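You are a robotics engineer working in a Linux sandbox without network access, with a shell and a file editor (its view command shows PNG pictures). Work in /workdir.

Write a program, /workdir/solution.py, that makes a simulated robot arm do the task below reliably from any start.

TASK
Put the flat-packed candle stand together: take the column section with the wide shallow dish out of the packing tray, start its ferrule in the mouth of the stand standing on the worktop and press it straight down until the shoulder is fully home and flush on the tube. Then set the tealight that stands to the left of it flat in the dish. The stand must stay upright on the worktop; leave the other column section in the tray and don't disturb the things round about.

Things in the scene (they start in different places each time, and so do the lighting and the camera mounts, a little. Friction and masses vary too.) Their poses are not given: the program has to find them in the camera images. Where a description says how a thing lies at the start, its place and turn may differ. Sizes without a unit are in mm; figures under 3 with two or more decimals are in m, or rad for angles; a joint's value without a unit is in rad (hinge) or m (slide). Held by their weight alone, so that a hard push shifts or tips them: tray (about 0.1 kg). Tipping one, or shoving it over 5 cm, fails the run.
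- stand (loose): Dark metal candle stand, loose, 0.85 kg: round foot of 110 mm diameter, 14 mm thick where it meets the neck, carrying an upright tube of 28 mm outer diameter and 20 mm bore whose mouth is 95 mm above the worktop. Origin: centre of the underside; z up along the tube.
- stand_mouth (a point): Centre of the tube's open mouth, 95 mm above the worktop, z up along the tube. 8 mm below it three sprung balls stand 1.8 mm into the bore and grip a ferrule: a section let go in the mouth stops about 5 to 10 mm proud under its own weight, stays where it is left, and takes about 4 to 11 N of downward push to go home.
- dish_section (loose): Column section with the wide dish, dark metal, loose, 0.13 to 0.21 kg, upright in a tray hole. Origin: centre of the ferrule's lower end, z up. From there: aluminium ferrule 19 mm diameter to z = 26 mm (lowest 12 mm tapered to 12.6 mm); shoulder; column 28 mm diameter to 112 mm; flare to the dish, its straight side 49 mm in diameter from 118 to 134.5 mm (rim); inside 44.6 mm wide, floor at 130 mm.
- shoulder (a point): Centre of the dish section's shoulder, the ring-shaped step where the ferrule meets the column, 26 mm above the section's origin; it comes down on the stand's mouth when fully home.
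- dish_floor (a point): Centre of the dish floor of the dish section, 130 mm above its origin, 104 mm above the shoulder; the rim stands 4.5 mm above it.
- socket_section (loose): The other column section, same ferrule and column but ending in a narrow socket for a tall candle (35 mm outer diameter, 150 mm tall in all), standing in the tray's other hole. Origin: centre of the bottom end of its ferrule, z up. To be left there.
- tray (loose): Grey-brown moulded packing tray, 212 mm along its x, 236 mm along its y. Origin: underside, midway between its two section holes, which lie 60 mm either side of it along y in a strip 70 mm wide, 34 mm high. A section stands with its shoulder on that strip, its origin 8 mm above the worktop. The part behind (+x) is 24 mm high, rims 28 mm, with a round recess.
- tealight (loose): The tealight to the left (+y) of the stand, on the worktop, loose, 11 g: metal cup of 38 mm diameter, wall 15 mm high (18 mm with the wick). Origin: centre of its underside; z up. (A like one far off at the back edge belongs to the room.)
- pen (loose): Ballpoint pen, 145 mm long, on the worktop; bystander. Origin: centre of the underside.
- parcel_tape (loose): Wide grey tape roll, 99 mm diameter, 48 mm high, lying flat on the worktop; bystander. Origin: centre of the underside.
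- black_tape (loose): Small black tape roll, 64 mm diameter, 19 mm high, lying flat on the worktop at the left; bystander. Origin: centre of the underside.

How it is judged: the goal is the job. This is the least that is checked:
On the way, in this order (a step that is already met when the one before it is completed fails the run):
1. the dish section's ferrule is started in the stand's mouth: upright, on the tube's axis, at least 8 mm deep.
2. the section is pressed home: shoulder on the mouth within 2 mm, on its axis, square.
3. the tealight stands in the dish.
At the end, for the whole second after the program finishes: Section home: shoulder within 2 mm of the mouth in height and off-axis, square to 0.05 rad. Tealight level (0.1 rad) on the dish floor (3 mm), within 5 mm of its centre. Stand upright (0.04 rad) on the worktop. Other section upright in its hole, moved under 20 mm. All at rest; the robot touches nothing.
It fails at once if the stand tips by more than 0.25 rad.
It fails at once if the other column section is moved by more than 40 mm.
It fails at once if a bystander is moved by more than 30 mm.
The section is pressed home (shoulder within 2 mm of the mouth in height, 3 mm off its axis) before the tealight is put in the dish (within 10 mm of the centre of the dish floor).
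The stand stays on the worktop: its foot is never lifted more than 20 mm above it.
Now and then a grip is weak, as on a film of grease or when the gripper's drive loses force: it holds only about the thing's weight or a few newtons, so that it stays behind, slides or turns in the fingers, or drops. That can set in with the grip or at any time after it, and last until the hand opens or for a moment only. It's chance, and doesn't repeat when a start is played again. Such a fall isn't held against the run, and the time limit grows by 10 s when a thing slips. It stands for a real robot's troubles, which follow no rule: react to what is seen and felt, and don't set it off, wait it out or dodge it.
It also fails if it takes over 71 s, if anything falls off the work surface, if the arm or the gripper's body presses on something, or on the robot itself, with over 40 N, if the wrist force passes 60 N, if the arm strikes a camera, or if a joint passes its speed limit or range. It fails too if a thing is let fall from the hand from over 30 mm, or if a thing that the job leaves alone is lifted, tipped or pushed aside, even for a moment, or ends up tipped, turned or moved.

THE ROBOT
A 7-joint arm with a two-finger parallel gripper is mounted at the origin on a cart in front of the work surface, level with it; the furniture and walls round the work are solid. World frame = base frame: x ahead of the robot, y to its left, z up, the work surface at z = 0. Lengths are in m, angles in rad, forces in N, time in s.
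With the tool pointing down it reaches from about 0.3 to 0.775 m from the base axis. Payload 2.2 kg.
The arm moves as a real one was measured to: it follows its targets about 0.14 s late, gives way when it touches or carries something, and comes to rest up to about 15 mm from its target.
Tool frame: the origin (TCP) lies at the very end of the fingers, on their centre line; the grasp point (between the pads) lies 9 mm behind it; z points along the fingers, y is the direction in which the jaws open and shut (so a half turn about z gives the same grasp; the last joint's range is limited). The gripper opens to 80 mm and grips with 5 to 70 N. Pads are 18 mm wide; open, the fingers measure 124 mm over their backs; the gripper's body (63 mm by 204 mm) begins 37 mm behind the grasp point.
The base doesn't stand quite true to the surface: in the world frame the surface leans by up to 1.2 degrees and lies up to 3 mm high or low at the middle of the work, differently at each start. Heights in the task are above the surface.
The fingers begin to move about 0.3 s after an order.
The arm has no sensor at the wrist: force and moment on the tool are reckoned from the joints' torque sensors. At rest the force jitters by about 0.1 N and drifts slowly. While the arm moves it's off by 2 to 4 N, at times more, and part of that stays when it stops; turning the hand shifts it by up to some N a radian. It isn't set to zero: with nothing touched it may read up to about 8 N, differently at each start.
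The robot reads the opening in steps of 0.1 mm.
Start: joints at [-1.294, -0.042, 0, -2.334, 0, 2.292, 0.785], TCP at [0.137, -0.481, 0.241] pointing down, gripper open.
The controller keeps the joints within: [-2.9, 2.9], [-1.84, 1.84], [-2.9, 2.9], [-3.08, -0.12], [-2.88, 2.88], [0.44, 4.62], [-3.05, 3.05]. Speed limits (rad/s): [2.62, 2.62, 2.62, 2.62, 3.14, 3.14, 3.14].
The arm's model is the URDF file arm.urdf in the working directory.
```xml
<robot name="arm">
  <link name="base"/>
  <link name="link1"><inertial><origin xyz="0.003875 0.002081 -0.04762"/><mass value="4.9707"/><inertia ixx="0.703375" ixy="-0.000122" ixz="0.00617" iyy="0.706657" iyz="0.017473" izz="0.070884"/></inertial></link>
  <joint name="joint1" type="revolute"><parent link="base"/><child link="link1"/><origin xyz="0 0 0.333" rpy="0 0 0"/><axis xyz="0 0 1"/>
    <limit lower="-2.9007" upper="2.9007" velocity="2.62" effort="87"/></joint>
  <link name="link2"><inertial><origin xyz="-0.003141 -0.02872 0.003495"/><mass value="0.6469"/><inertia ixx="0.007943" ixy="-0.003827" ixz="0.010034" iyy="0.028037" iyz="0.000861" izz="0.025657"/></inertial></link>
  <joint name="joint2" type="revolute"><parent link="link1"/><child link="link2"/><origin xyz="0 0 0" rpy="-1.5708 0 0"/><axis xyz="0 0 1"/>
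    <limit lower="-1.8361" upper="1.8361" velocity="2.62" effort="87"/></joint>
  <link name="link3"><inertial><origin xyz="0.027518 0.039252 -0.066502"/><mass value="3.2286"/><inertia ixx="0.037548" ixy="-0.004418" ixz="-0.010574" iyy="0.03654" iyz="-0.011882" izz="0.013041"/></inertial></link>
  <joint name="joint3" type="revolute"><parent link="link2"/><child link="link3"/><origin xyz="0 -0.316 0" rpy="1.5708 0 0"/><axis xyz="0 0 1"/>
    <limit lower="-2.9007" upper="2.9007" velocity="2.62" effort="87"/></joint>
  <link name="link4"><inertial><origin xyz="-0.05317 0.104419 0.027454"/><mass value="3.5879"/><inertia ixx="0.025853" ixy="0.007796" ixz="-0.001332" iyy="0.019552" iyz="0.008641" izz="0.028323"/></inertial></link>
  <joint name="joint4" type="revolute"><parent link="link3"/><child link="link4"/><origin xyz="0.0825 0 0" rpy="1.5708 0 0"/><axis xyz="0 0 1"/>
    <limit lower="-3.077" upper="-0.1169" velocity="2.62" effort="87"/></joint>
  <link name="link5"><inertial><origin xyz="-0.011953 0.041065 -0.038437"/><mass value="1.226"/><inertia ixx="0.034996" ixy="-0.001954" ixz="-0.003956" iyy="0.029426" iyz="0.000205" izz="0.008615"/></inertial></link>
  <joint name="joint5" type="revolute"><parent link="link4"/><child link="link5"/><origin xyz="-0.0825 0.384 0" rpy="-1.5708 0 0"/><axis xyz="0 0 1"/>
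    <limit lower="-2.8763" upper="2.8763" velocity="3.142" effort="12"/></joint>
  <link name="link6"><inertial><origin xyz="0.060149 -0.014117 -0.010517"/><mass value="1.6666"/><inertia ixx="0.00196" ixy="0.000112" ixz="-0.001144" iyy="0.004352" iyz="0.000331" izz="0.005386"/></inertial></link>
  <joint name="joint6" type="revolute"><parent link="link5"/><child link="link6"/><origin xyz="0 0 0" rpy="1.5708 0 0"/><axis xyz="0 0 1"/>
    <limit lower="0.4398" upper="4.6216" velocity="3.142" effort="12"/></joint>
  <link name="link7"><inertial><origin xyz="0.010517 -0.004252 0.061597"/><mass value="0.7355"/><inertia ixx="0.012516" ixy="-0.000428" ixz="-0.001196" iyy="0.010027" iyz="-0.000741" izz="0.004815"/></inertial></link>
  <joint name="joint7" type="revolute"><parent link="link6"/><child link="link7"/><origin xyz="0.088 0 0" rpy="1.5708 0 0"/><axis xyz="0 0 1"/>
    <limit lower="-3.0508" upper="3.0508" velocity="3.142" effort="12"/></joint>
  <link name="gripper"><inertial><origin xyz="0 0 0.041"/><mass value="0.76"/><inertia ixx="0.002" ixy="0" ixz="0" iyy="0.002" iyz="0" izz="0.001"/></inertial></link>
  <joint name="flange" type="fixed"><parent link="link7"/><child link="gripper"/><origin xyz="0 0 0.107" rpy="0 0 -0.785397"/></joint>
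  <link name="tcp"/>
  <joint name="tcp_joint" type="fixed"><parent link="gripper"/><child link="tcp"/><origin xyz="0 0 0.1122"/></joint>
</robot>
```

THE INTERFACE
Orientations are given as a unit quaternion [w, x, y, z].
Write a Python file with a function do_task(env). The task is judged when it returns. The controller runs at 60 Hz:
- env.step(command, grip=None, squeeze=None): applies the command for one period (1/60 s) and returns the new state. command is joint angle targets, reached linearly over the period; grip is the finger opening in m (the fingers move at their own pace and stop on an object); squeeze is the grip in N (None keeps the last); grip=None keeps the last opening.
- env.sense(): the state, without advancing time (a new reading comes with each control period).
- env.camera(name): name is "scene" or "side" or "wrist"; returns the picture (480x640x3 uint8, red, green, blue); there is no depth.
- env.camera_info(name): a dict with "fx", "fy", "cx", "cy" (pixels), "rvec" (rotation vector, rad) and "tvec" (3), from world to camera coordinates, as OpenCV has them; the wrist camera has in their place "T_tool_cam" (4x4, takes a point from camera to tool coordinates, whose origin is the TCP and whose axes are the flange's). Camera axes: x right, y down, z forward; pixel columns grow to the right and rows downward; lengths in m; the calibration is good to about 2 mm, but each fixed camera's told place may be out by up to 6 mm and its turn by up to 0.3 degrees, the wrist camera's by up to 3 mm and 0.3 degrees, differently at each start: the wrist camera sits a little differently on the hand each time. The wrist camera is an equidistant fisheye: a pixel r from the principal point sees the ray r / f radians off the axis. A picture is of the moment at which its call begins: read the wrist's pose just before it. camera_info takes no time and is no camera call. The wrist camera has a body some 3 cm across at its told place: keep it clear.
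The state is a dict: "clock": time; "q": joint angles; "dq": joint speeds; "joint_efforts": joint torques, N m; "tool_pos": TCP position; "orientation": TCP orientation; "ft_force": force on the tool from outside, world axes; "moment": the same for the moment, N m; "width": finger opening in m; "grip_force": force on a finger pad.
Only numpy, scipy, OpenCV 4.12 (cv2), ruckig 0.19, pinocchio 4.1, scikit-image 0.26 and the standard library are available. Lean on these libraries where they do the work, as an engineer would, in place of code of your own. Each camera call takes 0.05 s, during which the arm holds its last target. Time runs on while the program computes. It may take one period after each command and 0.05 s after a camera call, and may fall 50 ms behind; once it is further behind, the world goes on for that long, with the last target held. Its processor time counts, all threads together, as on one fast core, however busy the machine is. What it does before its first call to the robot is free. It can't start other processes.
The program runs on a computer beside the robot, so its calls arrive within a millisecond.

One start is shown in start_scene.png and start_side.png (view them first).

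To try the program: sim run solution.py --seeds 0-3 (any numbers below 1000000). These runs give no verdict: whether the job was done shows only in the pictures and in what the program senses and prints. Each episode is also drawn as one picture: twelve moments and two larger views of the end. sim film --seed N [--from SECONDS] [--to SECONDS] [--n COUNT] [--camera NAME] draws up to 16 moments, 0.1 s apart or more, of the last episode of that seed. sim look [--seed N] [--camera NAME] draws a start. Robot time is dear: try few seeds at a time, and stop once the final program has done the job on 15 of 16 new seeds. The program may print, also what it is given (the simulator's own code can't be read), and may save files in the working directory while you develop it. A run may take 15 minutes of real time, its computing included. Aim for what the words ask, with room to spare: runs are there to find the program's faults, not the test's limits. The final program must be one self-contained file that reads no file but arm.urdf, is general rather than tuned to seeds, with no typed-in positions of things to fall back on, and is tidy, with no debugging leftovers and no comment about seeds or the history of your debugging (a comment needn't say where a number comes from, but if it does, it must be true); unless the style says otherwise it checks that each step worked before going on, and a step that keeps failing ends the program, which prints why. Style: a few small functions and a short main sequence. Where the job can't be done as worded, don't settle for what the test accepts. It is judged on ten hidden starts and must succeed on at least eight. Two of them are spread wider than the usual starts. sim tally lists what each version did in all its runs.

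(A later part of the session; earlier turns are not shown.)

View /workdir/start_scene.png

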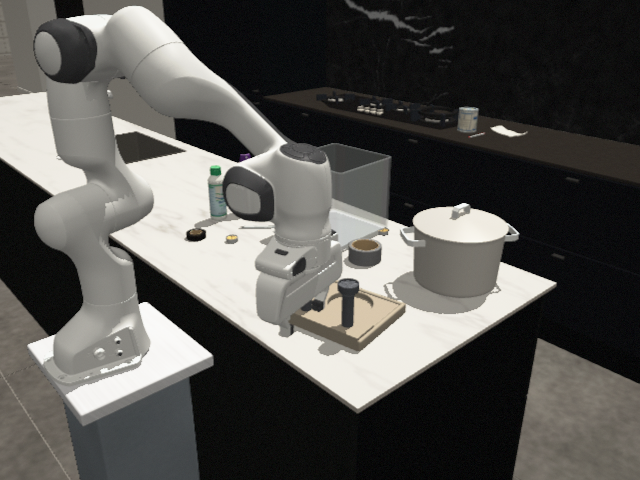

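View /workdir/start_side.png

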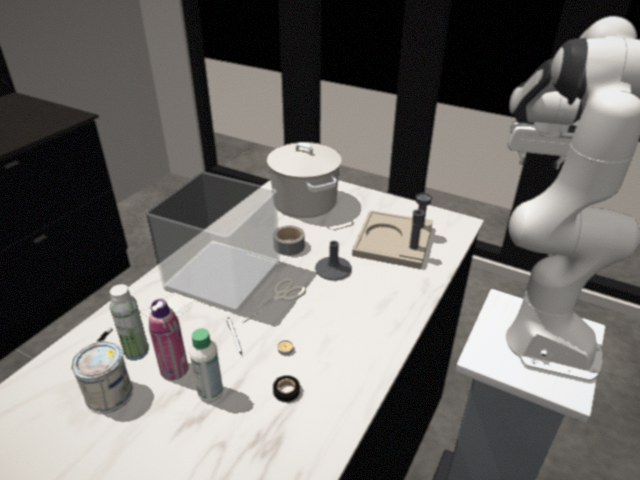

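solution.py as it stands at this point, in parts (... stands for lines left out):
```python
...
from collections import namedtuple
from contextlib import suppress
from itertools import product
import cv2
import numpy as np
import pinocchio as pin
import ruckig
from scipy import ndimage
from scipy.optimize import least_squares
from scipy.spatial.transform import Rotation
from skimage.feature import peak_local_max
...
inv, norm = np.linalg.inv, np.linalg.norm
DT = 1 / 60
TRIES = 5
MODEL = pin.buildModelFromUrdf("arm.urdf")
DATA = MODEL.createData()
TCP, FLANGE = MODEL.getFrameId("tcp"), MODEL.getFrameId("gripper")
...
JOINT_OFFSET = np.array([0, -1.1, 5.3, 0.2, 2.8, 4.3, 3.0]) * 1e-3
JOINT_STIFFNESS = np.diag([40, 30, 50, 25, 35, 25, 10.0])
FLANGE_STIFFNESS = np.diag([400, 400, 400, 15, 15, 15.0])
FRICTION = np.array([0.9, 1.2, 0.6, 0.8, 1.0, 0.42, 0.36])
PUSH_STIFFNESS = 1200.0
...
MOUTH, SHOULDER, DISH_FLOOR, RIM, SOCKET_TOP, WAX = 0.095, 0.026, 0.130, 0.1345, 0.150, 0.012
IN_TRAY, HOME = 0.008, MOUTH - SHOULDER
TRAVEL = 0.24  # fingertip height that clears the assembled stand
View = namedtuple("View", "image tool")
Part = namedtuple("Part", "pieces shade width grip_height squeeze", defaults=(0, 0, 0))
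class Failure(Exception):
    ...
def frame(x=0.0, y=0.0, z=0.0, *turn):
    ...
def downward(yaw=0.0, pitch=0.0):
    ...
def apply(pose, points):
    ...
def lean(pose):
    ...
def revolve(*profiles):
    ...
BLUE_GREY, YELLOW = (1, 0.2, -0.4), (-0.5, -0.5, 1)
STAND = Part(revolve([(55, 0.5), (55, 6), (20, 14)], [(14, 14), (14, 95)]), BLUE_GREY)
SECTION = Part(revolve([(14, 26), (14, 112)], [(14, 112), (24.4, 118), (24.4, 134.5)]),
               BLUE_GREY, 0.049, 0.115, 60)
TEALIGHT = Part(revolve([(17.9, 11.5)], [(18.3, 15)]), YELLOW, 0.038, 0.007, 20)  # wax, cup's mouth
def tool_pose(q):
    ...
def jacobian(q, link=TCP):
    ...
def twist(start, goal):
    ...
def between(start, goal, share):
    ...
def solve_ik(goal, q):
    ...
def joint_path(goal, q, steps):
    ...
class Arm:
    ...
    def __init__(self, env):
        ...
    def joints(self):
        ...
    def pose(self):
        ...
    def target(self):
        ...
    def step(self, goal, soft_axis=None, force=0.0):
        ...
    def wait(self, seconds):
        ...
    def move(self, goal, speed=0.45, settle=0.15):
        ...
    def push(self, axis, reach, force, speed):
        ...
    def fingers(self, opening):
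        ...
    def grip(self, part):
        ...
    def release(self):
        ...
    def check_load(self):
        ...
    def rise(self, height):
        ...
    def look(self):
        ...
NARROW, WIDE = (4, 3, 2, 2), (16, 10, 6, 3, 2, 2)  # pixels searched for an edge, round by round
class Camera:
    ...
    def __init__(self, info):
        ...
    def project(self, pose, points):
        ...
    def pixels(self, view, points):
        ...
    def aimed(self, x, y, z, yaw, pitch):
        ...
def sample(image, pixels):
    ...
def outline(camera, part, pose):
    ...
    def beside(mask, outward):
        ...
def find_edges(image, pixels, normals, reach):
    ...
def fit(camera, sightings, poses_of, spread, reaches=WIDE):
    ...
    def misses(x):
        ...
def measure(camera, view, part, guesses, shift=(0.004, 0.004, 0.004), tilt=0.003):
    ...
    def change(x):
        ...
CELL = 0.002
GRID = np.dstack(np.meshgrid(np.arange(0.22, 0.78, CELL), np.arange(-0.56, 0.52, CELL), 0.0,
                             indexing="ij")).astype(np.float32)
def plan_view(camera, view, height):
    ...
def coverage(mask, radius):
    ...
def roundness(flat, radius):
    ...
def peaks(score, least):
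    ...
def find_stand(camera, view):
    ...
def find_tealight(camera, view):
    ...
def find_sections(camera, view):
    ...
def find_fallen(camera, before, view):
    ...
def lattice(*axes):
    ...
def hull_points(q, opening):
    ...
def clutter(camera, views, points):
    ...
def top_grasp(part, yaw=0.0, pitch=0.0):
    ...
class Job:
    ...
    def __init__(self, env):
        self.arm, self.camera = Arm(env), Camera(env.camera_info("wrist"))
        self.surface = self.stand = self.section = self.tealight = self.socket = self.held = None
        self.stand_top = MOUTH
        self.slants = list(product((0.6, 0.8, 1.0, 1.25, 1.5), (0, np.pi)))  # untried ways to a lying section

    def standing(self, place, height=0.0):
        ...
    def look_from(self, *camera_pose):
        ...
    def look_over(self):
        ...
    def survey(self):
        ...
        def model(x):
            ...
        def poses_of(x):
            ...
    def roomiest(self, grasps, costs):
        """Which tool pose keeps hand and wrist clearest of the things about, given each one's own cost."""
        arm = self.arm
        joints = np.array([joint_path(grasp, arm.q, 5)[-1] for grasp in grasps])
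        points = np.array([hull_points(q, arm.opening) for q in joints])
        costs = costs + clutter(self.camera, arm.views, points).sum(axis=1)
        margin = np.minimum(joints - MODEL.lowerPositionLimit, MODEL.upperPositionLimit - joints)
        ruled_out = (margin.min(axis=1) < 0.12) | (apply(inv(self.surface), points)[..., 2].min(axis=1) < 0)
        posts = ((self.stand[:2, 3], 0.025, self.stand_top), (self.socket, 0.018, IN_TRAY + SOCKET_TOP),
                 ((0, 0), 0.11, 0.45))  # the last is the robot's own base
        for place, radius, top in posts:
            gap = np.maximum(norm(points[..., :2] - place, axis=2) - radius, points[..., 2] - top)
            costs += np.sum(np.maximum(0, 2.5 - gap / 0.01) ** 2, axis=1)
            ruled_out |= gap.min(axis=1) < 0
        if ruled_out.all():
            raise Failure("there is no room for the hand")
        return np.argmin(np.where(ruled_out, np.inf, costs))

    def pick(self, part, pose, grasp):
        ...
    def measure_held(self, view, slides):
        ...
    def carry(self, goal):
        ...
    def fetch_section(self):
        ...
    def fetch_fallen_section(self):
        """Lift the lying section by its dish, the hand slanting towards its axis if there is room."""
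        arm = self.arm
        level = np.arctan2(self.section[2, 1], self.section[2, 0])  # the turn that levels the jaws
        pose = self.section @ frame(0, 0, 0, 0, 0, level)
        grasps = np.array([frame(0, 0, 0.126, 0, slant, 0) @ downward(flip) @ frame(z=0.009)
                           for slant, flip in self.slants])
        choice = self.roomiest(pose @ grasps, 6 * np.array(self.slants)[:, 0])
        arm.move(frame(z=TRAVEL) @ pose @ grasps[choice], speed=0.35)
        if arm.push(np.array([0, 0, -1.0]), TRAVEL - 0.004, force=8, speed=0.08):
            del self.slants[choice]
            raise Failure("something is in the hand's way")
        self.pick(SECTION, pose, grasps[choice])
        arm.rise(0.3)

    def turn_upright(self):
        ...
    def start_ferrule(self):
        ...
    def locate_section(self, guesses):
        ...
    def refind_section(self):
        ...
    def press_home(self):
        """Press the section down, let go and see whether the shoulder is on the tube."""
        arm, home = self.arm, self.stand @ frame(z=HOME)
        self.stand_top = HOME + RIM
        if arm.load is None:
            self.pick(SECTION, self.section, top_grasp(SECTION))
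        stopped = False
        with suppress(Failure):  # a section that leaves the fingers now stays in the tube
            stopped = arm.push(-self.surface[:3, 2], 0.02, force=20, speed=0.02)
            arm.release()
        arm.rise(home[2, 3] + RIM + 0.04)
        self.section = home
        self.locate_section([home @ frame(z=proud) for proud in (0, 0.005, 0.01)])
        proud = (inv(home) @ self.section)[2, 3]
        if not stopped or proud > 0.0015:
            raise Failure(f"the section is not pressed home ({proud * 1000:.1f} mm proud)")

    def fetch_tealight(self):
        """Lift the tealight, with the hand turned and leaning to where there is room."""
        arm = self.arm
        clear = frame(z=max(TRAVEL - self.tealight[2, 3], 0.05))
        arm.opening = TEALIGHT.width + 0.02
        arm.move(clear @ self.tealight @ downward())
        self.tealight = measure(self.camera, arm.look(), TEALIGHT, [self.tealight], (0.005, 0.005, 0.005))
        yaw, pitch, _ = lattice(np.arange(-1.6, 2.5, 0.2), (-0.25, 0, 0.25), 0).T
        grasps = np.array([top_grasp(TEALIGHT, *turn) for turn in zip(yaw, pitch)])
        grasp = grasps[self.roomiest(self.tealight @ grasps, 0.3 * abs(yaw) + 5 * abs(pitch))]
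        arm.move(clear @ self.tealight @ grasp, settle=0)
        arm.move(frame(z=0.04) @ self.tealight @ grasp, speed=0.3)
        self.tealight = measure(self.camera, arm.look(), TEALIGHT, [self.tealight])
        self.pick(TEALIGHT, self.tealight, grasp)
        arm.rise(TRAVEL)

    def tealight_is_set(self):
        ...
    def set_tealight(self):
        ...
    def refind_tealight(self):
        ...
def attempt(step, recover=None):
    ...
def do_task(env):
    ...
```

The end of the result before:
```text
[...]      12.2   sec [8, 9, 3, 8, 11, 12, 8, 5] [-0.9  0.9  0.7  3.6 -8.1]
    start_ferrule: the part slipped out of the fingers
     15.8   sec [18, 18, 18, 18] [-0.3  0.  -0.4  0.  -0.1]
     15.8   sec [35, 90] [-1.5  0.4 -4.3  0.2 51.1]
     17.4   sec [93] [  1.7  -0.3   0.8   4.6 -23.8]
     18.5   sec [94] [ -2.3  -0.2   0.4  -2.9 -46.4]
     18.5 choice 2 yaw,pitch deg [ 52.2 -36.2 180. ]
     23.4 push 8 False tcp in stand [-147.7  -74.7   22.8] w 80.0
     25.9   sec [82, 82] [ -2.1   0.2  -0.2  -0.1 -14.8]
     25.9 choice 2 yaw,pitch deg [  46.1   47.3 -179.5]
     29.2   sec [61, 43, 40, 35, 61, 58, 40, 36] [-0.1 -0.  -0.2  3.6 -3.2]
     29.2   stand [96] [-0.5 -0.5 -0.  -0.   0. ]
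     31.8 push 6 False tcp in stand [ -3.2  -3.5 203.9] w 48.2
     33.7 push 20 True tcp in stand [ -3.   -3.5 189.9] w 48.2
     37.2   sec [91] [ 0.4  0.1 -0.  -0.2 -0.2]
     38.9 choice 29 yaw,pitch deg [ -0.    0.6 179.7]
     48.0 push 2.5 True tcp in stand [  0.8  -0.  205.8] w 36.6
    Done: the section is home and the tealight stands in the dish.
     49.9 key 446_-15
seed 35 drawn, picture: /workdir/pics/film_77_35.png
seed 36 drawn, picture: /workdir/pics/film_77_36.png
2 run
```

```bash
cd /workdir; python3 - <<'E'
import pickle,cv2,numpy as np
R=[pickle.load(open(f'data/r_{k}.pkl','rb'))[2] for k in('587_-93','516_-27','536_26')]
cv2.imwrite('m0.png',np.vstack([np.hstack([V[i][1][...,::-1] for i in(-3,-2,-1)]) for V in R]))
E
```

View /workdir/m0.png

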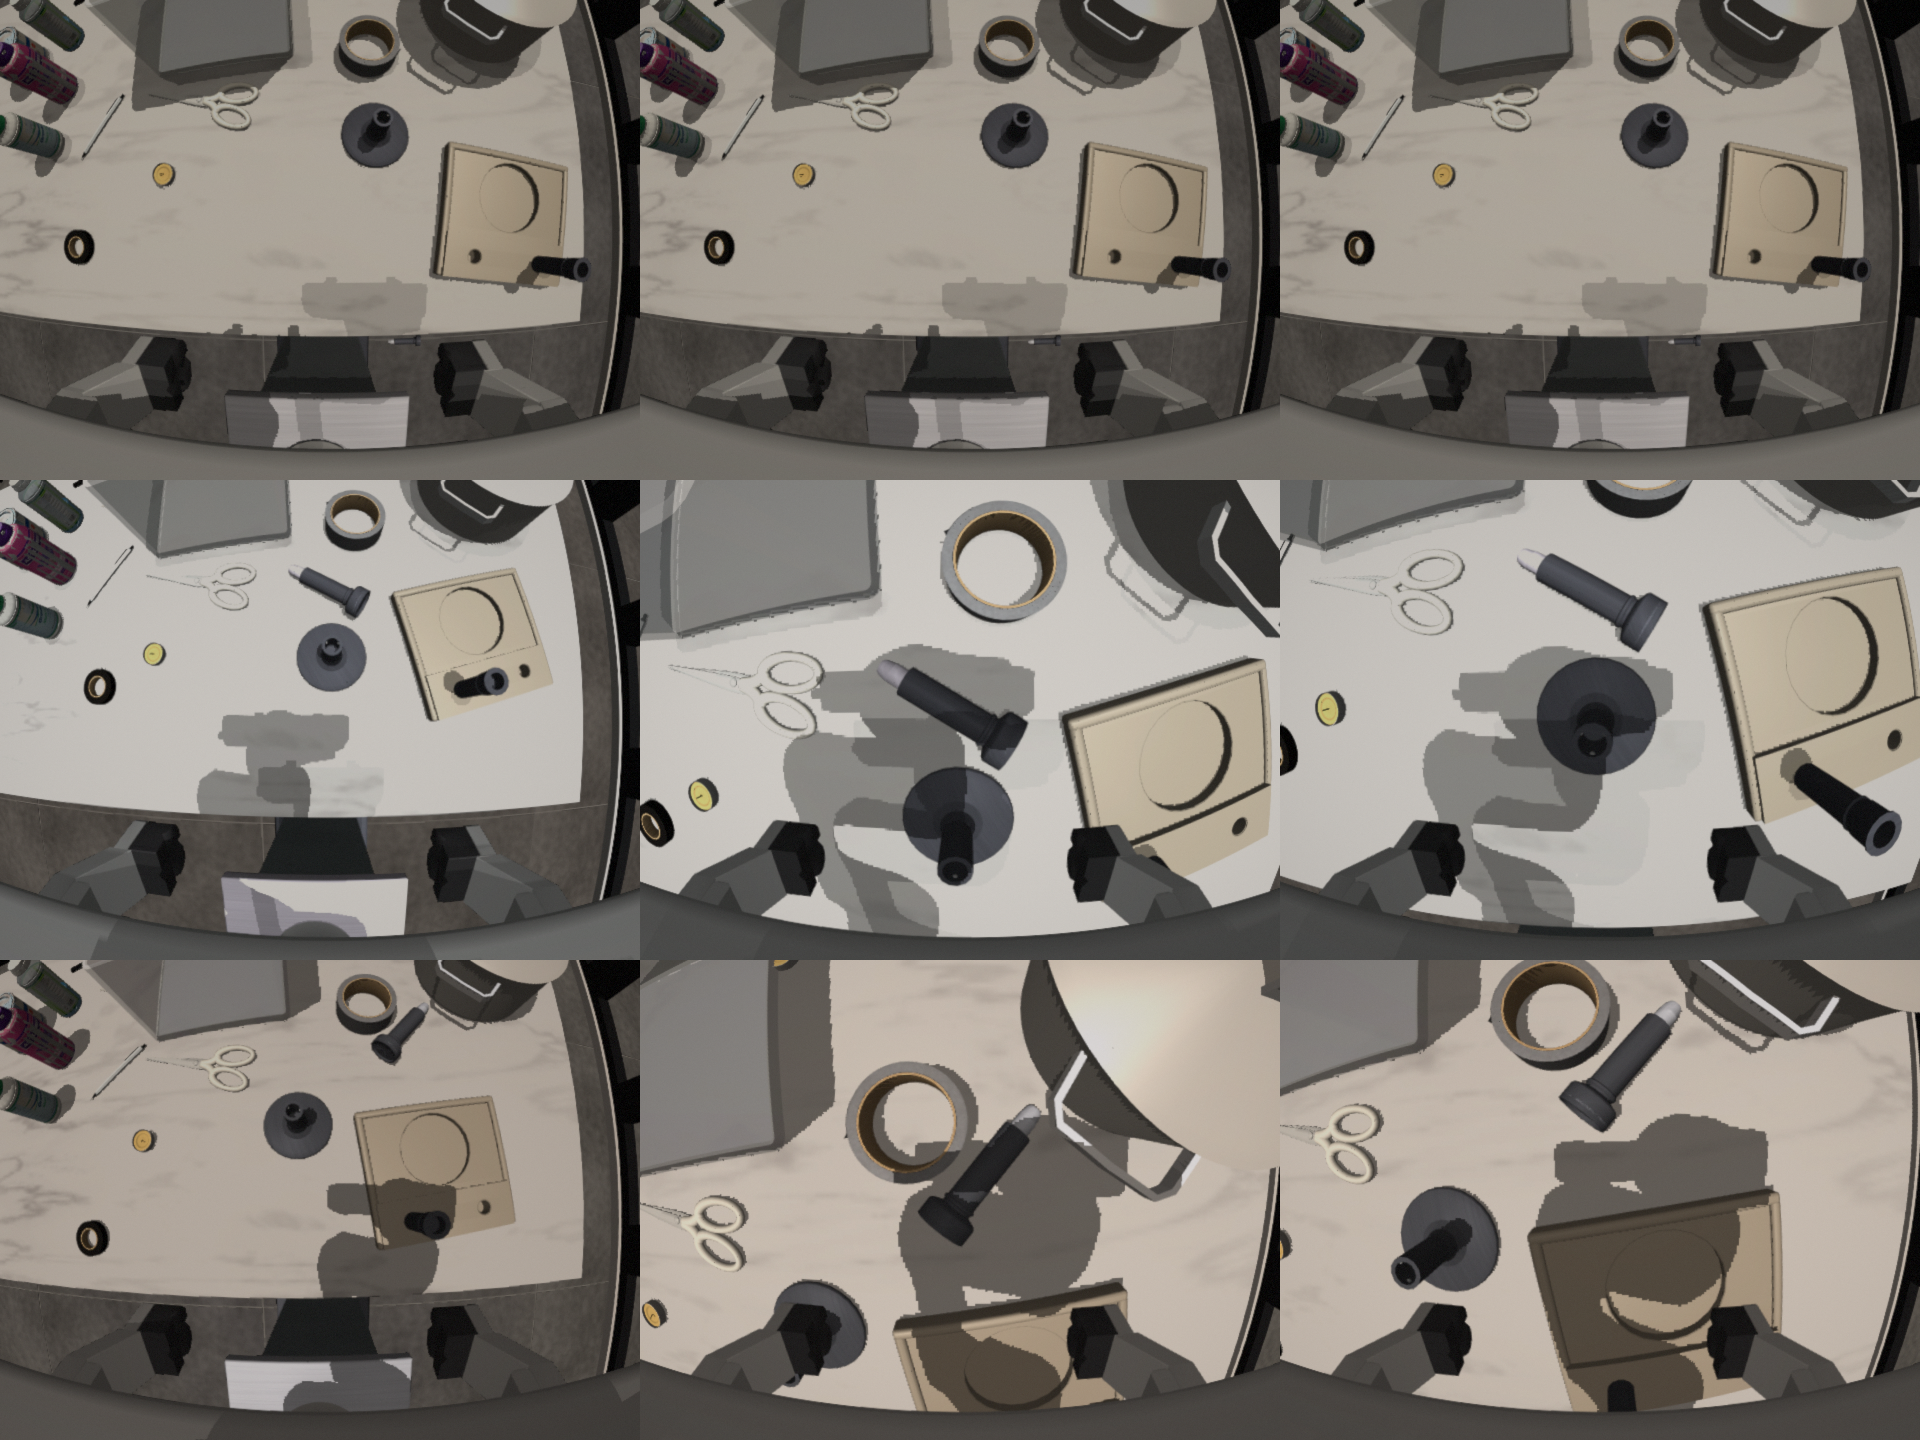

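```bash
cd /workdir; python3 - <<'E'
s=open('solution.py').read()
def rep(a,b):
    global s
    assert s.count(a)==1,a
    s=s.replace(a,b)
rep("        self.stand_top = MOUTH\n","        self.stand_size = (0.014, MOUTH)  # radius and height\n")
rep("self.stand_top = HOME + RIM","self.stand_size = (0.025, HOME + RIM)")
rep("(self.stand[:2, 3], 0.025, self.stand_top)","(self.stand[:2, 3], *self.stand_size)")
rep('''        arm = self.arm
        level =''','''        arm = self.arm
        arm.opening = SECTION.width + 0.014
        level =''')
open('solution.py','w').write(s)
E
cat solution.py devtail.py droptail.py > drop.py;  sim run drop.py --seeds 35 | grep -v -e printed -e ' fit ' -e ' tea '
(sed 's/(-0.25, 0, 0.25), 0)/(-0.25, 0.25), 0)/' solution.py; cat devtail.py) > lean.py; sim run lean.py --seeds 23 | grep -v -e ' sec ';  sim run lean.py --seeds 11 | grep -v -e ' sec '
```

```text
seed 35: ran (48.23 s, 0.62 s of it while the program computed)
  peaks (forces smoothed over 0.04 s; joint_speed as a share of its limit): {'wrist_N': 5.71, 'joint_speed': 0.66}
      7.2 survey [array([536.4,  26.2,   0.6]), array([ 403. , -264.8,    6.6]), array([521.9, 291.3,   2.8])] [ 384. -148.]
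      9.5 FAULT drop 11.6
     11.9 DROPPED at [ 449.1 -156.6  239.5]
    start_ferrule: the part slipped out of the fingers
     15.2   sec [7, 2, 7, 0] [ 1.9 -0.8  0.4 -0.2 -0.4]
     15.2   sec [48, 31, 52, 37, 83, 29, 80, 28] [-17.8  -0.2 -10.5  -4.6 -58. ]
     16.9   sec [58, 62] [  1.6  -1.8  -0.1  37.1 104.4]
     18.0   sec [76, 82] [  3.1   3.1   0.  -56.6 120.4]
     18.0 choice 3 yaw,pitch deg [116.1  46.9 180. ]
     23.8 push 8 False tcp in stand [-138.4  -38.7   32.3] w 63.0
     26.3   sec [2, 14] [ -3.4  -0.2   2.4   2.4 -14.2]
     26.3 choice 13 yaw,pitch deg [118.  -46.3 179.9]
     29.6   sec [18, 32, 23, 16, 28, 15, 25, 20] [ 0.2 -0.2  0.7  0.2  0.2]
     32.0 push 6 True tcp in stand [ -3.1   5.1 216. ] w 47.5
    start_ferrule: the ferrule does not enter the mouth
     34.1   sec [5, 8, 9, 17, 56, 9, 5, 10] [ -1.9   3.5   5.4 -16.   -8.6]
     34.1   stand [3, 10] [-2.8 -0.7  0.   0.  -0. ]
     36.4 push 6 True tcp in stand [ -1.    1.9 216.5] w 47.5
    start_ferrule: the ferrule does not enter the mouth
     38.5   sec [44, 28, 11, 12, 68, 80, 87] [ -3.    3.8   2.2 -66.3   3.8]
     38.5   stand [17, 14] [1.3 2.4 0.  0.  0. ]
     41.0 push 6 True tcp in stand [  1.9  -2.4 217. ] w 47.5
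    start_ferrule: the ferrule does not enter the mouth
     43.1   sec [94] [  0.2  -0.3   0.2 -21.3 -11.9]
     43.1   stand [11, 10] [ 0.9  0.1 -0.   0.   0. ]
     45.6 push 6 True tcp in stand [  1.8  -2.4 216.9] w 47.5
    start_ferrule: the ferrule does not enter the mouth
    Giving up: start_ferrule failed 5 times
     46.8 key 536_26
seed 35 drawn, picture: /workdir/pics/film_78_35.png
1 run
seed 23: ran (33.34 s, 0.44 s of it while the program computed)
  peaks (forces smoothed over 0.04 s; joint_speed as a share of its limit): {'wrist_N': 21.46, 'joint_speed': 0.66}
  printed:
      7.4  fit [ -0.9  -0.9   2.    3.1  -1.5  -1.5   3.  -10.9  -6.5   1.5   2.7   2.9   2.4   0.5  -0.9] [ 96.3  95.1  96.8 100.  100.  100. ]
      7.4 survey [array([449.5, 152.7,   1. ]), array([ 446.9, -249.5,   13.4]), array([566.5, 269.1,   0.5])] [ 414. -374.]
     12.6   stand [94] [ 0.  -0.1  0.   0.   0. ]
     15.2 push 6 False tcp in stand [  0.2  -0.1 198.3] w 48.1
     17.1 push 20 True tcp in stand [  0.3  -0.3 183.7] w 48.1
     20.4   tea [93] [ 0.2  1.1 -1.1 -0.1  0.1]
     20.4 choice 24 yaw,pitch deg [-57.3 -15.1 180. ]
     23.4   tea [96] [-0.  -0.   1.4 -0.3 -0. ]
     27.8   tea [98] [ 0.6 -0.1  0.7 -1.1 -0.1]
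     30.0 push 2.5 True tcp in stand [ -0.7  -0.1 207.3] w 36.5
     31.9   tea [99] [ 0.2  0.2  0.1 -7.5 -0.4]
    Done: the section is home and the tealight stands in the dish.
     31.9 key 450_153
seed 23 drawn, picture: /workdir/pics/film_79_23.png
1 run
seed 11: ran (32.72 s, 0.38 s of it while the program computed)
  peaks (forces smoothed over 0.04 s; joint_speed as a share of its limit): {'wrist_N': 21.62, 'joint_speed': 0.66}
  printed:
      7.3  fit [-1.3 -1.8 -0.7  0.8 -3.8 -0.5 -3.5 -7.  -5.8  3.2  6.1  4.1  0.1  2.2  5.1] [ 92.6 100.  100.   93.8 100.  100. ]
      7.3 survey [array([411.2, 118.1,  -4.9]), array([ 444.1, -257.8,    5.9]), array([378.2, 229.1,  -5.8])] [ 426. -378.]
     12.6   stand [96] [-0.2  0.4 -0.  -0.  -0. ]
     15.1 push 6 False tcp in stand [  0.3  -0.3 198.8] w 47.9
     17.1 push 20 True tcp in stand [  0.4  -0.3 183.8] w 47.9
     20.2   tea [93] [-0.6  1.3 -1.7  0.   0.1]
     20.2 choice 27 yaw,pitch deg [-22.9 -14.8 179.8]
     22.9   tea [99] [ 0.4  0.2  1.2  0.1 -0. ]
     27.2   tea [94] [ 0.2  0.5 -0.3  4.2  4.5]
     29.4 push 2.5 True tcp in stand [ -0.1  -0.2 207. ] w 36.7
     31.3   tea [97] [ 0.1 -0.1 -0.7  5.7 11.2]
    Done: the section is home and the tealight stands in the dish.
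     31.3 key 411_119
seed 11 drawn, picture: /workdir/pics/film_80_11.png
1 run
```

```bash
cd /workdir; python3 - <<'E'
import pickle,cv2,numpy as np
from solution import *
np.set_printoptions(precision=1,suppress=True)
d,log,V=pickle.load(open(f'data/r_536_26.pkl','rb'));c=Camera(d['info']);c.mount=d['mount']
print([round(v[0],1) for v in V])
for i in(0,1,4,5,6):
    try:print(i,(inv(d['stand'])@measure(c,View(V[i][1].astype(np.float32),V[i][2]),STAND,[d['stand']],(.01,.01,1e-4),1e-4))[:3,3]*1e3)
    except Failure as e:print(i,e)
cv2.imwrite('m0.png',np.vstack([np.hstack([V[i][1][...,::-1] for i in r]) for r in((4,5,6),(7,8,11))]))
E
```

View /workdir/m0.png

```text
[2.2, 4.0, 5.6, 7.2, 15.2, 16.9, 18.0, 26.3, 29.6, 34.1, 38.5, 43.1]
0 [-0.   0.1  0. ]
1 [ 0. -0.  0.]
4 [-0.  0.  0.]
5 [0.2 0.2 0. ]
6 [0.6 0.1 0. ]
```

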